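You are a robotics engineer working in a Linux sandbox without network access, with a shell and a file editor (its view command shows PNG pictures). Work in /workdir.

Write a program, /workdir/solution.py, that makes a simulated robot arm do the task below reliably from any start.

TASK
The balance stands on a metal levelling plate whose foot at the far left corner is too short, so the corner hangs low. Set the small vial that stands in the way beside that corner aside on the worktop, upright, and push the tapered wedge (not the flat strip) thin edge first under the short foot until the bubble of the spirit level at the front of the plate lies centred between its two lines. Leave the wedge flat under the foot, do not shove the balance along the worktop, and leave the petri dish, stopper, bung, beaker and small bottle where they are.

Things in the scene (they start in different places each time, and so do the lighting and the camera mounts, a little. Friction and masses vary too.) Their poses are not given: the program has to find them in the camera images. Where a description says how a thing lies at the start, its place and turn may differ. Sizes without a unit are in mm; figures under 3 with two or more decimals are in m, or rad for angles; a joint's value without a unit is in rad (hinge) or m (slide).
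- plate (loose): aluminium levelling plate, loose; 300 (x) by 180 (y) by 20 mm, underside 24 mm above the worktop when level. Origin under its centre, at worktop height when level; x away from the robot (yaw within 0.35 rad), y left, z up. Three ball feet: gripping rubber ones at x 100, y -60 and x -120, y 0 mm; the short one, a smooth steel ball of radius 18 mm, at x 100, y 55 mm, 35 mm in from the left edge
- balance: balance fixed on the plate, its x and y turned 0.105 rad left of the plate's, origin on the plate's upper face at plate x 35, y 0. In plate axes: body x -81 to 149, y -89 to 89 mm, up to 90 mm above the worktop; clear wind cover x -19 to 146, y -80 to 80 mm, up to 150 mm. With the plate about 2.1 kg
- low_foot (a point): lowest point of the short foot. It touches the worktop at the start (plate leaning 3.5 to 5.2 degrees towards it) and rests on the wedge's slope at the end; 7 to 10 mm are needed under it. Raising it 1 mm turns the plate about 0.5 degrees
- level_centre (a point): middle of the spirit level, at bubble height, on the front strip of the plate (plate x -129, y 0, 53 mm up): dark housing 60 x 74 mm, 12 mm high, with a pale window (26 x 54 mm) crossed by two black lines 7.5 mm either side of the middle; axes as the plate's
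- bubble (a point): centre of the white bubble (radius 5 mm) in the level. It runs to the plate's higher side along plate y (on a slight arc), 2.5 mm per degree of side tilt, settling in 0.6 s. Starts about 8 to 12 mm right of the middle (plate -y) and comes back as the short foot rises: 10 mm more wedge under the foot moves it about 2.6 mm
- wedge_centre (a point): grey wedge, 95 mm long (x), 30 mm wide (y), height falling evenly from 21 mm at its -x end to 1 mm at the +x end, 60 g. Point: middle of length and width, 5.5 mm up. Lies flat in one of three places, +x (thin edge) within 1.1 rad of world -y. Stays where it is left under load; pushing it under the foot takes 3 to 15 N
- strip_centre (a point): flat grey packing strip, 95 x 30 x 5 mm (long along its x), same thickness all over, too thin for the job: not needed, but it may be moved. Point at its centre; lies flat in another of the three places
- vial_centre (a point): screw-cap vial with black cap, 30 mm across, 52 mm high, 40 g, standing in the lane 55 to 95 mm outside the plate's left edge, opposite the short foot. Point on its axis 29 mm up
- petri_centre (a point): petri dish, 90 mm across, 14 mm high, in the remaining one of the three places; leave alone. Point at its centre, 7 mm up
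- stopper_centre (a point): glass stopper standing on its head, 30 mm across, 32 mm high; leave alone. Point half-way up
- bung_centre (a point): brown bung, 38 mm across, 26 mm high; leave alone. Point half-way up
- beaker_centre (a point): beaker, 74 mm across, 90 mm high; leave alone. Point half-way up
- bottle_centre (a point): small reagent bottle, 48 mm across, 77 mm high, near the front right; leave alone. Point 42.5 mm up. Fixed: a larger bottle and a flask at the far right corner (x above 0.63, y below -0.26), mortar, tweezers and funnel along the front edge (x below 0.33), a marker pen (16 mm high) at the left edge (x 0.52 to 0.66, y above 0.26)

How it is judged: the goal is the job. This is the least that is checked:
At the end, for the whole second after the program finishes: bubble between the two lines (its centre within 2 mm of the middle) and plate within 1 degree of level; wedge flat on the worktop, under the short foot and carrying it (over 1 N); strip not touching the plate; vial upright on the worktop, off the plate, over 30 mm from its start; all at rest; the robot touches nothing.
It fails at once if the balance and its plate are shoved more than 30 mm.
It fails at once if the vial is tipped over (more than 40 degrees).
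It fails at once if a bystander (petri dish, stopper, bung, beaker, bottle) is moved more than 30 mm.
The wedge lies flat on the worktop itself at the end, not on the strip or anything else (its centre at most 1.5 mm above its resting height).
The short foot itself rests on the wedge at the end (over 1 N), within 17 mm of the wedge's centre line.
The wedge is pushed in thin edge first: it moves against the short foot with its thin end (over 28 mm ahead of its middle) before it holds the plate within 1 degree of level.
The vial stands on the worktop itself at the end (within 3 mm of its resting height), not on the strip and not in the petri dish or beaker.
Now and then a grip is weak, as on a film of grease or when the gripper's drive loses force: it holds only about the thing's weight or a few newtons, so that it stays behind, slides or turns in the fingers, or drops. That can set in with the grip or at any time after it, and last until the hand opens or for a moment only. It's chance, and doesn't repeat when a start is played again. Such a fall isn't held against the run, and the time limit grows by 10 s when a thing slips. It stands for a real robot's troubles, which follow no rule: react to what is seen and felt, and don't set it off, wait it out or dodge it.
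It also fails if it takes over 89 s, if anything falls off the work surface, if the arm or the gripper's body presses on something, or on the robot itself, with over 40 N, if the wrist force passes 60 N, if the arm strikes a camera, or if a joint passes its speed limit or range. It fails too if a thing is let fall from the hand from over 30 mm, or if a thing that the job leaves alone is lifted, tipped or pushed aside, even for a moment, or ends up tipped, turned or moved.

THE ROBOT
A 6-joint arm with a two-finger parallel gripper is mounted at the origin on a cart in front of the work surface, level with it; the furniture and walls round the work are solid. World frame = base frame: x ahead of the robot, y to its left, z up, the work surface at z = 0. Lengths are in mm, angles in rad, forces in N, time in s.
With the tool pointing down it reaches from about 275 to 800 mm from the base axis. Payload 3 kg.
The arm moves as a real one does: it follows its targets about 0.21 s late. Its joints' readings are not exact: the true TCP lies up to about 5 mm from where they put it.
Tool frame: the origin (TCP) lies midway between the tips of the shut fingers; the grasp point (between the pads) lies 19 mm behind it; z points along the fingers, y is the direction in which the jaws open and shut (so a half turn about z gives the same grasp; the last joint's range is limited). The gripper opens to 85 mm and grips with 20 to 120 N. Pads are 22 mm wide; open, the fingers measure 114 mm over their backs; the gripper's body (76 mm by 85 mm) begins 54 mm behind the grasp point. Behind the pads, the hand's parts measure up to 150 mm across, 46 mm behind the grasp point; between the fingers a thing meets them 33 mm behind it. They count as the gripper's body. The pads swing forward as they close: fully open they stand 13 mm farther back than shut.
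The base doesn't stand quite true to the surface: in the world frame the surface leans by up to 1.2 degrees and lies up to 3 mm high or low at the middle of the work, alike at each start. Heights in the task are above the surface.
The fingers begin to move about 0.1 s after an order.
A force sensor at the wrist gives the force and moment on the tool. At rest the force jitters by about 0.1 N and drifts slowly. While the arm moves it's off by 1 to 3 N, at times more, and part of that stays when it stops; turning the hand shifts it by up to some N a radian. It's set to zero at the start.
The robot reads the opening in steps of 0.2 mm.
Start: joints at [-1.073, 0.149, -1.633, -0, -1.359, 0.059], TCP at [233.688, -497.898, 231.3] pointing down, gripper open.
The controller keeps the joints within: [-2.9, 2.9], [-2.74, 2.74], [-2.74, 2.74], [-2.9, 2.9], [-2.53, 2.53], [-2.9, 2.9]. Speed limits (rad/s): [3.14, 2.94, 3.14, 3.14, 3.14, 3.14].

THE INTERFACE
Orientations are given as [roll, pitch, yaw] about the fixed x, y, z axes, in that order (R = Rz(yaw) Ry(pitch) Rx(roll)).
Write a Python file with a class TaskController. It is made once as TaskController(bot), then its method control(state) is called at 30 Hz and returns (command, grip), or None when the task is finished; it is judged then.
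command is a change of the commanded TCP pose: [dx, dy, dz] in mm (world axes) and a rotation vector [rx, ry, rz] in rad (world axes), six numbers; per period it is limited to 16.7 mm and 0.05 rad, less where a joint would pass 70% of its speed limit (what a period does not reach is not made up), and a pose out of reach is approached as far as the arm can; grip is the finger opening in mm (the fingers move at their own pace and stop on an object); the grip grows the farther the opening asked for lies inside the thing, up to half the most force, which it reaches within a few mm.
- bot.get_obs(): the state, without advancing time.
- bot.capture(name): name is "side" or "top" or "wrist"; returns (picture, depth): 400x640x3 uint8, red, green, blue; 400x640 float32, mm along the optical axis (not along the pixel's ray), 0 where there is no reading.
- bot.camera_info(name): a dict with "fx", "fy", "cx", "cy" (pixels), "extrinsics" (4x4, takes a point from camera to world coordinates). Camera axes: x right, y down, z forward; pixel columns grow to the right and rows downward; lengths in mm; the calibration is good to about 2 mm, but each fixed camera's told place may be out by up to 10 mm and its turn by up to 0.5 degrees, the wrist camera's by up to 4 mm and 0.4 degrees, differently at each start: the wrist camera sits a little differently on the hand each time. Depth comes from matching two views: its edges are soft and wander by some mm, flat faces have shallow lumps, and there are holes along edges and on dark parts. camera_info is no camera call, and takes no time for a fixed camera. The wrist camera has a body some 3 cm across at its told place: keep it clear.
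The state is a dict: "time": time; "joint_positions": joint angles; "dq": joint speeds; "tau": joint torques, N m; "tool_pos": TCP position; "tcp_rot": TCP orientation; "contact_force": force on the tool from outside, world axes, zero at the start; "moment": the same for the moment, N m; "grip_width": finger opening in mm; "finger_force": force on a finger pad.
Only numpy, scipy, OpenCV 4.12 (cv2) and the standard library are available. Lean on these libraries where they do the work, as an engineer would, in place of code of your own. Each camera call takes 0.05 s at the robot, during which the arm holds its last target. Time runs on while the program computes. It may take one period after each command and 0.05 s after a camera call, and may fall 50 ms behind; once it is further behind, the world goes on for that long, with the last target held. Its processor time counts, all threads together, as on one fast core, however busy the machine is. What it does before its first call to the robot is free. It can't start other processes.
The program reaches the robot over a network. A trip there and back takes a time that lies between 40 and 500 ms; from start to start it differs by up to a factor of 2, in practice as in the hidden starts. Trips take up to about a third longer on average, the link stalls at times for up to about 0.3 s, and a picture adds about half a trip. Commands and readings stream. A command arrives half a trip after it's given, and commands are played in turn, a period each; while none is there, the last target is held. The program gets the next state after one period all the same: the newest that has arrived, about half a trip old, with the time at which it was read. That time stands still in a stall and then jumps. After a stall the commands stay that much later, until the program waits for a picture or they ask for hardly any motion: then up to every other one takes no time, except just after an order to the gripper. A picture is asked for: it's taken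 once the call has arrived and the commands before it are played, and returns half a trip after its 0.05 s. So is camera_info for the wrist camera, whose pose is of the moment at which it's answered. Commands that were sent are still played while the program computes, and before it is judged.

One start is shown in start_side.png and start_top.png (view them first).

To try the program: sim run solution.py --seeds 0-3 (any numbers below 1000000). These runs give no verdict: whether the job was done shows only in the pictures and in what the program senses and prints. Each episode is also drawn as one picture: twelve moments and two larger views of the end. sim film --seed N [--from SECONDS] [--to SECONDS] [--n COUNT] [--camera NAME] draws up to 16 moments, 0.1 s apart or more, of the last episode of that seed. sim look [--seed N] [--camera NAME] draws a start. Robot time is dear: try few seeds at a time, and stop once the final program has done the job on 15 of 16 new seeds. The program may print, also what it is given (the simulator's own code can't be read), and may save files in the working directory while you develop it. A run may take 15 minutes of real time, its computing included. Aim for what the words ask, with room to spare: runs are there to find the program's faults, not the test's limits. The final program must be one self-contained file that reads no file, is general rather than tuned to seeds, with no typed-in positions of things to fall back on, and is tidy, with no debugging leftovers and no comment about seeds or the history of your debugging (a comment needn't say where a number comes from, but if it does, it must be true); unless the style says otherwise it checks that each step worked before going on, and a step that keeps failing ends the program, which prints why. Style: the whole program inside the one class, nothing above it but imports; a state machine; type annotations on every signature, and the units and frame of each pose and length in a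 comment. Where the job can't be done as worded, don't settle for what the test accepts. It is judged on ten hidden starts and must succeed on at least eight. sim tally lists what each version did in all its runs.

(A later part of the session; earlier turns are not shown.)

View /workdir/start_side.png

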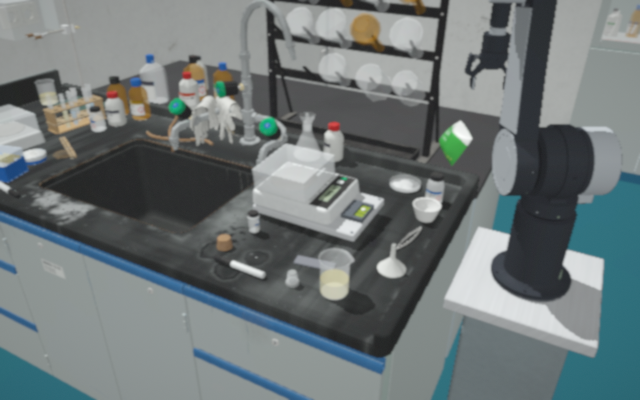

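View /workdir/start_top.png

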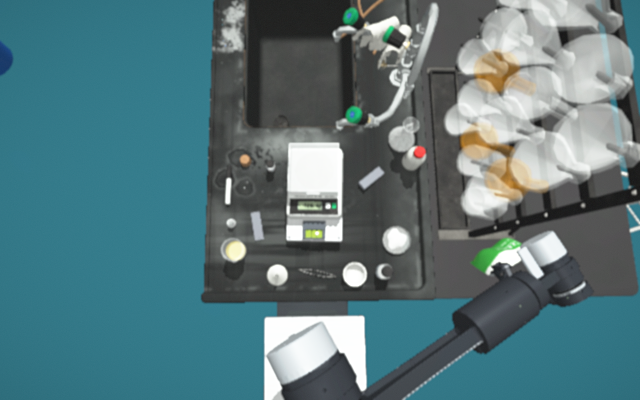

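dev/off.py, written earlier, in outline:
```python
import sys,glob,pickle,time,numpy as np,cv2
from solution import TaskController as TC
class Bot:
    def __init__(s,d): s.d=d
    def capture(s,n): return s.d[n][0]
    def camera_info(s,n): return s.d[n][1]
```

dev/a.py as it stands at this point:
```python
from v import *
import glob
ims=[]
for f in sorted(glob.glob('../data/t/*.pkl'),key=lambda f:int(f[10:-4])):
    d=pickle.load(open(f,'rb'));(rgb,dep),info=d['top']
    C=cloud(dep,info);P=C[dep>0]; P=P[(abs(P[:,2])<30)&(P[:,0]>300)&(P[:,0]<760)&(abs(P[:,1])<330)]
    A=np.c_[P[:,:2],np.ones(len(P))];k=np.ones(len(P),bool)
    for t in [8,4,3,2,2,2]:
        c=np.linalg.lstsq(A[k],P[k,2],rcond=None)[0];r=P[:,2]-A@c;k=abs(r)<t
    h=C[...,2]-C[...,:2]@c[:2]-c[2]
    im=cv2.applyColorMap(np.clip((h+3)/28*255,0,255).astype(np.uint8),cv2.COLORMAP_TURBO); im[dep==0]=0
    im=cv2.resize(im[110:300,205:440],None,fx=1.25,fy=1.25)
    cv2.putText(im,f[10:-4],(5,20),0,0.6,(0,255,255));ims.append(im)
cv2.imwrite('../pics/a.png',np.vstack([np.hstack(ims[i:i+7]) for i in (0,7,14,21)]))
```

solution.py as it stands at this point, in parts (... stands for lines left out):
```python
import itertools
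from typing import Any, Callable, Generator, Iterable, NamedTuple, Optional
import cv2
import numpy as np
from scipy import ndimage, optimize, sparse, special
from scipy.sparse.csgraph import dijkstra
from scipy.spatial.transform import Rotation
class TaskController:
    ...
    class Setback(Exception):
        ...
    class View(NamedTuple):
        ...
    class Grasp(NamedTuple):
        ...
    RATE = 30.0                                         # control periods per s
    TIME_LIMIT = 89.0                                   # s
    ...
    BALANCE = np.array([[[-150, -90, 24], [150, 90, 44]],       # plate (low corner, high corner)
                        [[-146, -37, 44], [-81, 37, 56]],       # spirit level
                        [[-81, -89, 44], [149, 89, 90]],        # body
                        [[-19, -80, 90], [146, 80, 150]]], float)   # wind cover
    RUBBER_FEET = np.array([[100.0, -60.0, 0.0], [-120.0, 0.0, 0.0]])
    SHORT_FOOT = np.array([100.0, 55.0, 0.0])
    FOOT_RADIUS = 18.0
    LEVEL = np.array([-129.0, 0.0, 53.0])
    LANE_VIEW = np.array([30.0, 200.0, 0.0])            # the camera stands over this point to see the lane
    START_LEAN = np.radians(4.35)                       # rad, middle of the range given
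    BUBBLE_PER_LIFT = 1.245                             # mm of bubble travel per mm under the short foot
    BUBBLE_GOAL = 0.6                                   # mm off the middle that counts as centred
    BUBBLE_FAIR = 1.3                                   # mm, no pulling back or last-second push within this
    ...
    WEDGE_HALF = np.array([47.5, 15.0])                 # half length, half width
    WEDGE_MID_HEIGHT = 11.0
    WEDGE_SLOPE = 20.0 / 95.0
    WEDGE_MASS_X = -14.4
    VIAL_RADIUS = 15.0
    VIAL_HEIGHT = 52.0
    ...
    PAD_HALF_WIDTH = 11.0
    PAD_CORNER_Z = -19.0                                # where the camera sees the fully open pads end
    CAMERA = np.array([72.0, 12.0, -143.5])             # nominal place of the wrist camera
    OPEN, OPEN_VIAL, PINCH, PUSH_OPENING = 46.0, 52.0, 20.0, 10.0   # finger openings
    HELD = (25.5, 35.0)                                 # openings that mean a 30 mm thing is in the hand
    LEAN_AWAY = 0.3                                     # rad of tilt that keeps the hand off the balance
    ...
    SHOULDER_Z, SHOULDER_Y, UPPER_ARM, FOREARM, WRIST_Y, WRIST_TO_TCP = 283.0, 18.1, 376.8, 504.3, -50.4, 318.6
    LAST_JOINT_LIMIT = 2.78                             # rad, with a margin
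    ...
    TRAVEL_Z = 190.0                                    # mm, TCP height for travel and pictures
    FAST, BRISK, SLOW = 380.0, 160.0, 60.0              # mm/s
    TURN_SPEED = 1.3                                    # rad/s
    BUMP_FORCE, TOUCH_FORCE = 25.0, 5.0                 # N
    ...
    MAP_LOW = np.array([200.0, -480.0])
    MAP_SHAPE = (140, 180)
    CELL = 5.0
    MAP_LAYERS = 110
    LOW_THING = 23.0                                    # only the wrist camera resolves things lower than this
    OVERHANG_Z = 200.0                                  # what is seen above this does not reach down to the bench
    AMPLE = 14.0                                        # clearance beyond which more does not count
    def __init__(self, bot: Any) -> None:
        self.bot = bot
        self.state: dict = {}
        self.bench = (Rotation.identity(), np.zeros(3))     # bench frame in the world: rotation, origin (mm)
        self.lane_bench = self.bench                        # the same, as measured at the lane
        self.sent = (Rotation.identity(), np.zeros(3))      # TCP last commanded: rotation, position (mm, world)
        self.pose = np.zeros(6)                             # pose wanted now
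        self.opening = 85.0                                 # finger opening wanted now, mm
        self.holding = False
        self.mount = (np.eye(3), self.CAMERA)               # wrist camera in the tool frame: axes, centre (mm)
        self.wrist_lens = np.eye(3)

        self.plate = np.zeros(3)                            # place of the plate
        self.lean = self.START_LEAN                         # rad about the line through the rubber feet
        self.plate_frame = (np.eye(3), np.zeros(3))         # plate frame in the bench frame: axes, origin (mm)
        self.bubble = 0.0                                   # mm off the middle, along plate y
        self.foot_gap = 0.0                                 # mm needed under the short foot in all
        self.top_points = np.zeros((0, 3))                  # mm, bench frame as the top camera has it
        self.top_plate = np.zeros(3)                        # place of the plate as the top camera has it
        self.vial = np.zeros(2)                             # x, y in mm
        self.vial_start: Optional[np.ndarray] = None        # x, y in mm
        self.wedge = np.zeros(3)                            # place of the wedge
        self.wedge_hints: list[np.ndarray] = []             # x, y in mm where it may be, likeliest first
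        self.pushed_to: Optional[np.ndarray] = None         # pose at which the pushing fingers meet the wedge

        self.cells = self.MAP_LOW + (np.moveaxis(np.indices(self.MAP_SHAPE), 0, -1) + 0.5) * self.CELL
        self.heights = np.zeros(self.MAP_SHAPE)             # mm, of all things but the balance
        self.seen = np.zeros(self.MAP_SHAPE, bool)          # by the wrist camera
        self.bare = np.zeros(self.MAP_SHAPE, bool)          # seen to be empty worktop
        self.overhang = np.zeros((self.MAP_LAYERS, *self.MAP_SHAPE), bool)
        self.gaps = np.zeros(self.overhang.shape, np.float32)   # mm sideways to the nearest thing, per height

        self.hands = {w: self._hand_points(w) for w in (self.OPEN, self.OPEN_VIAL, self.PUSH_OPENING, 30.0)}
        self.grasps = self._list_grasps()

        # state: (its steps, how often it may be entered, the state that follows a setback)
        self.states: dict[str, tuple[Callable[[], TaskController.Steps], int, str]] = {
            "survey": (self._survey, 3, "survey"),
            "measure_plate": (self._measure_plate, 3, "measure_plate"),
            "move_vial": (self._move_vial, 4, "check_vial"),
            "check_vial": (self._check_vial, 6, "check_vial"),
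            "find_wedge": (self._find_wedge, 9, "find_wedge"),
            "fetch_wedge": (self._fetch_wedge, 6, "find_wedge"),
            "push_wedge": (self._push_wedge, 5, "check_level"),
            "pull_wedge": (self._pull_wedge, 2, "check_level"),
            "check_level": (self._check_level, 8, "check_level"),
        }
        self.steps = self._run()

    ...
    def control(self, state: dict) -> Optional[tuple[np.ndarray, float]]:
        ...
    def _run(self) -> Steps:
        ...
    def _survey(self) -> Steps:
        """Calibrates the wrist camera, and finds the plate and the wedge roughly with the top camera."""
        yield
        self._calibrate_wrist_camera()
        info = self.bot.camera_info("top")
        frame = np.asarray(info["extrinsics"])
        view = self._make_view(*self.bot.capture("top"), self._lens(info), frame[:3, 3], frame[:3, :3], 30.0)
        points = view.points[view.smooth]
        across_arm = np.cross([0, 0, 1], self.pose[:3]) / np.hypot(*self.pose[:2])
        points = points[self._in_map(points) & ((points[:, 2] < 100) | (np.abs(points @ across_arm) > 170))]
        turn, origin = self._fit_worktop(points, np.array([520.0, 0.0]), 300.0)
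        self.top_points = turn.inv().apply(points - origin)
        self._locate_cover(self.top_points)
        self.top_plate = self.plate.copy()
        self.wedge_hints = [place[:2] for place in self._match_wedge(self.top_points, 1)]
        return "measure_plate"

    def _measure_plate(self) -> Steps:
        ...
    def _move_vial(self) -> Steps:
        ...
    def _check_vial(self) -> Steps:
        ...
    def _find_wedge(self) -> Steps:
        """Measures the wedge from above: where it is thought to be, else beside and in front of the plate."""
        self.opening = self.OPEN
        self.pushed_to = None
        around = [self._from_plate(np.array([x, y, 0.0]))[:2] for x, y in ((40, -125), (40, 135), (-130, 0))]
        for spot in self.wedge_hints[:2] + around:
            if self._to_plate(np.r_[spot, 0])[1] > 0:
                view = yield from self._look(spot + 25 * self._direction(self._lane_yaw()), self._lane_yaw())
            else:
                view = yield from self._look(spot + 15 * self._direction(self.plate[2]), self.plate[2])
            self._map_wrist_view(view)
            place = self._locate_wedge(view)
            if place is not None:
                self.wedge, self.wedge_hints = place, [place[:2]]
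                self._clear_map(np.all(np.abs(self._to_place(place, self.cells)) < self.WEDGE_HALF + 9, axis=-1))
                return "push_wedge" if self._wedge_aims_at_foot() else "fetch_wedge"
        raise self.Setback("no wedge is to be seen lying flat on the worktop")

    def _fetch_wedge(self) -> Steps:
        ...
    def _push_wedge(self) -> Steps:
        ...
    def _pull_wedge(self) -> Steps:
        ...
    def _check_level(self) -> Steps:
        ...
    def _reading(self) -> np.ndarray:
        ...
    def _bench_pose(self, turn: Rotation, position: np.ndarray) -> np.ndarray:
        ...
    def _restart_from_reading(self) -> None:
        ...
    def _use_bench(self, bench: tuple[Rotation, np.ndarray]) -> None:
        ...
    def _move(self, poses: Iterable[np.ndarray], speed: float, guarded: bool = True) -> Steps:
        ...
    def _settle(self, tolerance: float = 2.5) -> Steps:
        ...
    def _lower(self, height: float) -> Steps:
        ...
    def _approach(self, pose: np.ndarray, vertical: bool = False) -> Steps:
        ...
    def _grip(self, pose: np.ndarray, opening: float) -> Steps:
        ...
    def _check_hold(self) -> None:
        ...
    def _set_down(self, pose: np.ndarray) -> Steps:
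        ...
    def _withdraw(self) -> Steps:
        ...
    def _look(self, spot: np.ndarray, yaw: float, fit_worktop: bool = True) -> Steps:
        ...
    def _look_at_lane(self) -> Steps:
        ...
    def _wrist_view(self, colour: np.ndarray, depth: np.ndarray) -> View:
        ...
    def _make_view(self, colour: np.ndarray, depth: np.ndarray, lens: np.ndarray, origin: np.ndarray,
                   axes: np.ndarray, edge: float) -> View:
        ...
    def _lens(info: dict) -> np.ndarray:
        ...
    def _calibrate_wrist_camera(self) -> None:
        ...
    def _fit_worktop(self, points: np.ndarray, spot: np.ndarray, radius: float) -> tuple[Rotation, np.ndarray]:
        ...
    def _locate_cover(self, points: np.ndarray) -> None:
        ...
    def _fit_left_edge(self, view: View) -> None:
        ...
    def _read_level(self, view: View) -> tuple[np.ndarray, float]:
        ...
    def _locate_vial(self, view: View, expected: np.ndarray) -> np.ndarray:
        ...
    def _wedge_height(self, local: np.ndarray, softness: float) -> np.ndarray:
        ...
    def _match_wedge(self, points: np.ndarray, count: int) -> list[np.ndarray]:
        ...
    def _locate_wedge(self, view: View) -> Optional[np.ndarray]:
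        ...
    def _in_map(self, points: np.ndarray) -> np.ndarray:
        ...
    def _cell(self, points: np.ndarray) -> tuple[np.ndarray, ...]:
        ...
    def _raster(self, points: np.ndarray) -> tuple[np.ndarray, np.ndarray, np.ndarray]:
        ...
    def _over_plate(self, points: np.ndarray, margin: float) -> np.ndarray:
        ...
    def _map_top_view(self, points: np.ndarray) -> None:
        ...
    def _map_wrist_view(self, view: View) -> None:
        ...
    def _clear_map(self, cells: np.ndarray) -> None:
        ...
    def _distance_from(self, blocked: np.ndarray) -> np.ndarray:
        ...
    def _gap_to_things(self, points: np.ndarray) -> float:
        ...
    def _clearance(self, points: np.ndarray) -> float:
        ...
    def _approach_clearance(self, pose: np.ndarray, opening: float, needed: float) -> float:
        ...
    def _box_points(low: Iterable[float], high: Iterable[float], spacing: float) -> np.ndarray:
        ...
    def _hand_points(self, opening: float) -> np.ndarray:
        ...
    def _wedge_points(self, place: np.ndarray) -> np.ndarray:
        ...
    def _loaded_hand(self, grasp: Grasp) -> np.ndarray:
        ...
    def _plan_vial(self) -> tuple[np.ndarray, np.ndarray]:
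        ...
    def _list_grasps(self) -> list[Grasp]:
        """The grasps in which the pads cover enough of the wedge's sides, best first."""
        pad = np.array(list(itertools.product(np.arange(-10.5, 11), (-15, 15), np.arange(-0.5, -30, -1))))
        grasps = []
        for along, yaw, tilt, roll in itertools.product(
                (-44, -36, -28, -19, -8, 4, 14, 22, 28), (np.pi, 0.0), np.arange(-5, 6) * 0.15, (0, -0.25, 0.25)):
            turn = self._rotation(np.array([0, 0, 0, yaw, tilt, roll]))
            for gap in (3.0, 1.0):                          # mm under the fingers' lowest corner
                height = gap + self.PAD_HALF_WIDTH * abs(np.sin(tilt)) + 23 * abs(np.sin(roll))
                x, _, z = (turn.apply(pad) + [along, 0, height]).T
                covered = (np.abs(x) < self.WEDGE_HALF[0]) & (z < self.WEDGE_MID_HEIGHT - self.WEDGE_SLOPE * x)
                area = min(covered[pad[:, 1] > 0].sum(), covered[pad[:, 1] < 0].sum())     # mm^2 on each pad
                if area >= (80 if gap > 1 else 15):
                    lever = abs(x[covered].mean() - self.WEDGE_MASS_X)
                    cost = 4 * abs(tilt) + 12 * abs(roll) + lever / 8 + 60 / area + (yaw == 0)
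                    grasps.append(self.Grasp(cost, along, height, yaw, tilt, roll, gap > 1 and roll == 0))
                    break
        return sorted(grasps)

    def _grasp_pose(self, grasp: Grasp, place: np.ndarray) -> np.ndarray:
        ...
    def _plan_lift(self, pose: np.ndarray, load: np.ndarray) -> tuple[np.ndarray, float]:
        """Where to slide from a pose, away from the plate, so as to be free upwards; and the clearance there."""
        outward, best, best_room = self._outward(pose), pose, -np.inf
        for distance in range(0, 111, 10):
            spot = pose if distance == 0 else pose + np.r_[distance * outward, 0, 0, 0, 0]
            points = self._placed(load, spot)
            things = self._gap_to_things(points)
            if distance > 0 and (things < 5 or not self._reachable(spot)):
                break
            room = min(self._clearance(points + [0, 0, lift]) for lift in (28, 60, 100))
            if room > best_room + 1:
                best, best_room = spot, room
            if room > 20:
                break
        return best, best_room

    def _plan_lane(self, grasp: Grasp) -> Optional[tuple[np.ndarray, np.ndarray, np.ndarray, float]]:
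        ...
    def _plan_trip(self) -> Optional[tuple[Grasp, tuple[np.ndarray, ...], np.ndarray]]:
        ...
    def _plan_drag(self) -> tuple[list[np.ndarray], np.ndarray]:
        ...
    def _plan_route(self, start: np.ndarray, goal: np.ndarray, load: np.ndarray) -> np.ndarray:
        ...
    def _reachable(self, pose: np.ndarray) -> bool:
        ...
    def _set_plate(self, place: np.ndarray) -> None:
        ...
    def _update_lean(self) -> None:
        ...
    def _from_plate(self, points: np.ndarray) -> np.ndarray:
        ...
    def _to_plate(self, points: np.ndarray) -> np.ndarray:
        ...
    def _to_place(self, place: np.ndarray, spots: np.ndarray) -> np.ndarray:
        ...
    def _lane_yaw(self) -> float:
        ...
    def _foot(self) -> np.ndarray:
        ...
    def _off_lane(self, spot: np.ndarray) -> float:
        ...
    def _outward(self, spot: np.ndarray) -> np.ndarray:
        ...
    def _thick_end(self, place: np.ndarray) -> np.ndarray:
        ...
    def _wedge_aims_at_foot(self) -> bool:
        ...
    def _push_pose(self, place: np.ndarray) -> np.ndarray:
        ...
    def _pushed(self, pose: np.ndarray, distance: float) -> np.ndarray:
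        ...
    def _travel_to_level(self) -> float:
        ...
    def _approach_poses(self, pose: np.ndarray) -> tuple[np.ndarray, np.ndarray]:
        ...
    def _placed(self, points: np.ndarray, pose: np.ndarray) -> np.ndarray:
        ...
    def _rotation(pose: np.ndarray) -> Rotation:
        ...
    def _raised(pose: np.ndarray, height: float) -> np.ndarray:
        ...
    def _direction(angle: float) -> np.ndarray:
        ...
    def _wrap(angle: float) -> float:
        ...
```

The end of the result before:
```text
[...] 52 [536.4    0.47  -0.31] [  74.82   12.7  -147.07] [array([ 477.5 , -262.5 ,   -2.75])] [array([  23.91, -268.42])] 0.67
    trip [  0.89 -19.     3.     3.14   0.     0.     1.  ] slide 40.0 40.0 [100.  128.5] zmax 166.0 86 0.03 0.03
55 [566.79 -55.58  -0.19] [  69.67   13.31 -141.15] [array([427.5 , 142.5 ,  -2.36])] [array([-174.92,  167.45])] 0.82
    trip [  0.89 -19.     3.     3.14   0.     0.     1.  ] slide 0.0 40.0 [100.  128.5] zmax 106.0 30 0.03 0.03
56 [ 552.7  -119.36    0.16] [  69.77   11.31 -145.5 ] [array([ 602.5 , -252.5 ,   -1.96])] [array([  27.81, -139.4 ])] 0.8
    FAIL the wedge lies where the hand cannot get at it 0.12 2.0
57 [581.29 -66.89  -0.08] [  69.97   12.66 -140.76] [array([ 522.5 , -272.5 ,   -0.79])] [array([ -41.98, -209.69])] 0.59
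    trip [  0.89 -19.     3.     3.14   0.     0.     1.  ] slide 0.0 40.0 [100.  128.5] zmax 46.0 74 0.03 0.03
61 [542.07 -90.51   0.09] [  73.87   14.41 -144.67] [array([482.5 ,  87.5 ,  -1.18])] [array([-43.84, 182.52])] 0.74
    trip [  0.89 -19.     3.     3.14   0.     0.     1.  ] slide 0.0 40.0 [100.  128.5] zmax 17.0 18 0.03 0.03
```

```bash
cd /workdir; sed -i 's/if room > 20:/if room > 30:/; s/12 \* abs(roll)/24 * abs(roll)/' solution.py
cat > dev/wrap_tail.py <<'E'

import pickle, time
np.set_printoptions(precision=2,suppress=True,linewidth=200)
Base=TaskController
class TaskController(Base):
    def __init__(s,bot):
        super().__init__(bot); s.log=[]; s.views=[]; s.snaps=[]
        for k,(f,a,b) in list(s.states.items()): s.states[k]=(s.traced(k,f),a,b)
    def traced(s,k,f):
        def g():
            print(f"[{s.state['time']:.1f}] {k}"); s.name=k
            if k in('fetch_wedge','move_vial'): s.snaps.append((k,{n:copy.deepcopy(v) for n,v in s.__dict__.items() if n in 'bench lane_bench plate lean plate_frame vial wedge wedge_hints heights seen bare overhang'.split()}))
            r=yield from f()
            if k=='survey': print('   mount',s.mount[1],'plate',s.plate,'hints',s.wedge_hints)
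            if k=='measure_plate': print('   plate',s.plate,s.plate-s.top_plate,'bubble %.2f'%s.bubble,'vial',s._to_place(s.plate,s.vial))
            if k=='check_vial': print('   vial',s._to_place(s.plate,s.vial))
            if k=='find_wedge': print('   wedge',s._to_place(s.plate,s.wedge[:2]),'heading %.3f'%s._wrap(s.wedge[2]-s.plate[2]))
            if k=='check_level': print('   bubble %.2f'%s.bubble)
            if k=='push_wedge': print('   pushed to',s._to_place(s.plate,s.pushed_to[:2]),'Fmax',np.max([np.linalg.norm(l[4]) for l in s.log if l[1]==k]).round(1))
            return r
        return g
    def _look(s,*a,**k):
        v=yield from super()._look(*a,**k); s.views.append((s.name,s.state['time'],tuple(v._replace(points=v.points.astype('f4'))),s.plate.copy(),s.lean)); return v
    def _lower(s,h):
        t=s.state['time'];r=yield from super()._lower(h); print('   lower to %.1f:'%h,r,'at %.1f'%s._reading()[2],'%.1fs'%(s.state['time']-t),s.state['contact_force']); return r
    def _grip(s,p,o):
        print('   grip',p); yield from super()._grip(p,o); print('   width',round(s.state['grip_width'],1),round(s.state['finger_force'],1))
    def _plan_route(s,*a):
        r=super()._plan_route(*a); print('   route z',r[::6,2].round()); return r
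    def control(s,st):
        r=super().control(st)
        s.log.append((st['time'],getattr(s,'name',''),s.pose.copy(),s._reading(),st['contact_force'],st['grip_width'],st['finger_force'],st['joint_positions']))
        if r is None: pickle.dump((s.log,s.views,s.snaps),open('/workdir/data/run_new.pkl','wb'))
        return r
import copy
E
cat > dev/go.sh <<'E'
#!/bin/bash
cd /workdir; cat solution.py dev/wrap_tail.py $EXTRA > dev/wrapped.py
for s in "$@"; do sim run dev/wrapped.py --seeds $s; mv data/run_new.pkl data/run_$s.pkl; done
E
chmod +x dev/go.sh; dev/go.sh 3
```

```text
seed 3: ran (15.02 s, 0.55 s of it while the program computed)
  peaks (forces smoothed over 0.04 s; joint_speed as a share of its limit): {'wrist_N': 1.27, 'joint_speed': 0.31}
  printed:
    [0.0] survey
       mount [  71.87   12.15 -141.65] plate [ 553.48 -123.54   -0.02] hints [array([517.5,  77.5])]
    [0.0] measure_plate
    5.9 s, measure_plate: no upright vial is in view
    [5.9] measure_plate
    9.7 s, measure_plate: no upright vial is in view
    [9.7] measure_plate
    13.5 s, measure_plate: no upright vial is in view
    giving up: no upright vial is in view
seed 3 drawn, picture: /workdir/pics/film_31_3.png
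1 run
```

```bash
cd /workdir/dev; cat > a.py <<'E'
from off import *
from scipy import ndimage
log,views,snaps=pickle.load(open('../data/run_3.pkl','rb'))
v=TC.View(*views[1][2]);h=v.points[...,2]
im=cv2.applyColorMap(np.clip((h+5)/70*255,0,255).astype(np.uint8),cv2.COLORMAP_TURBO);im[~v.valid]=0
cv2.imwrite('../pics/a.png',np.hstack([v.colour[...,::-1],im]))
labels,_=ndimage.label(ndimage.binary_closing(v.valid&(h>40),iterations=2))
for i in range(1,_+1):
    p=v.points[(labels==i)&v.valid];
    if len(p)>50:
        q=np.percentile(p[:,2],[50,75,90,98]);print(len(p),q,cv2.minEnclosingCircle(p[p[:,2]>q[2]-3,:2].astype('f4')))
for x in views: print(x[3],x[4])
E
python3 a.py
```

View /workdir/pics/a.png

```text
771 [57.58 58.26 58.78 59.47] ((644.35986328125, 37.30513000488281), 12.6060791015625)
23155 [ 98.47 140.87 143.13 144.64] ((613.8919677734375, -59.73432159423828), 80.3528823852539)
2452 [ 93.95 104.83 109.97 111.64] ((773.237060546875, -126.9704360961914), 19.40737533569336)
329 [40.72 41.35 41.77 42.5 ] ((276.0484924316406, -126.99398803710938), 37.03557586669922)
60 [40.75 41.28 41.96 42.46] ((310.0755920410156, -117.62102508544922), 14.635101318359375)
1332 [145.94 146.51 146.91 147.45] ((655.289794921875, -122.68138122558594), 27.846511840820312)
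1327 [159.42 162.87 164.6  166.09] ((773.6649169921875, -121.93304443359375), 18.194421768188477)
[ 553.48 -123.54   -0.02] 0.07592182246175333
[ 549.67 -120.31   -0.02] 0.05496726589222924
[ 549.67 -116.08    0.02] 0.05496726589222924
[ 549.63 -116.9     0.02] 0.05706639923704434
[ 549.61 -116.18    0.02] 0.05706639923704434
[ 549.75 -116.49    0.02] 0.05686311074058446
```

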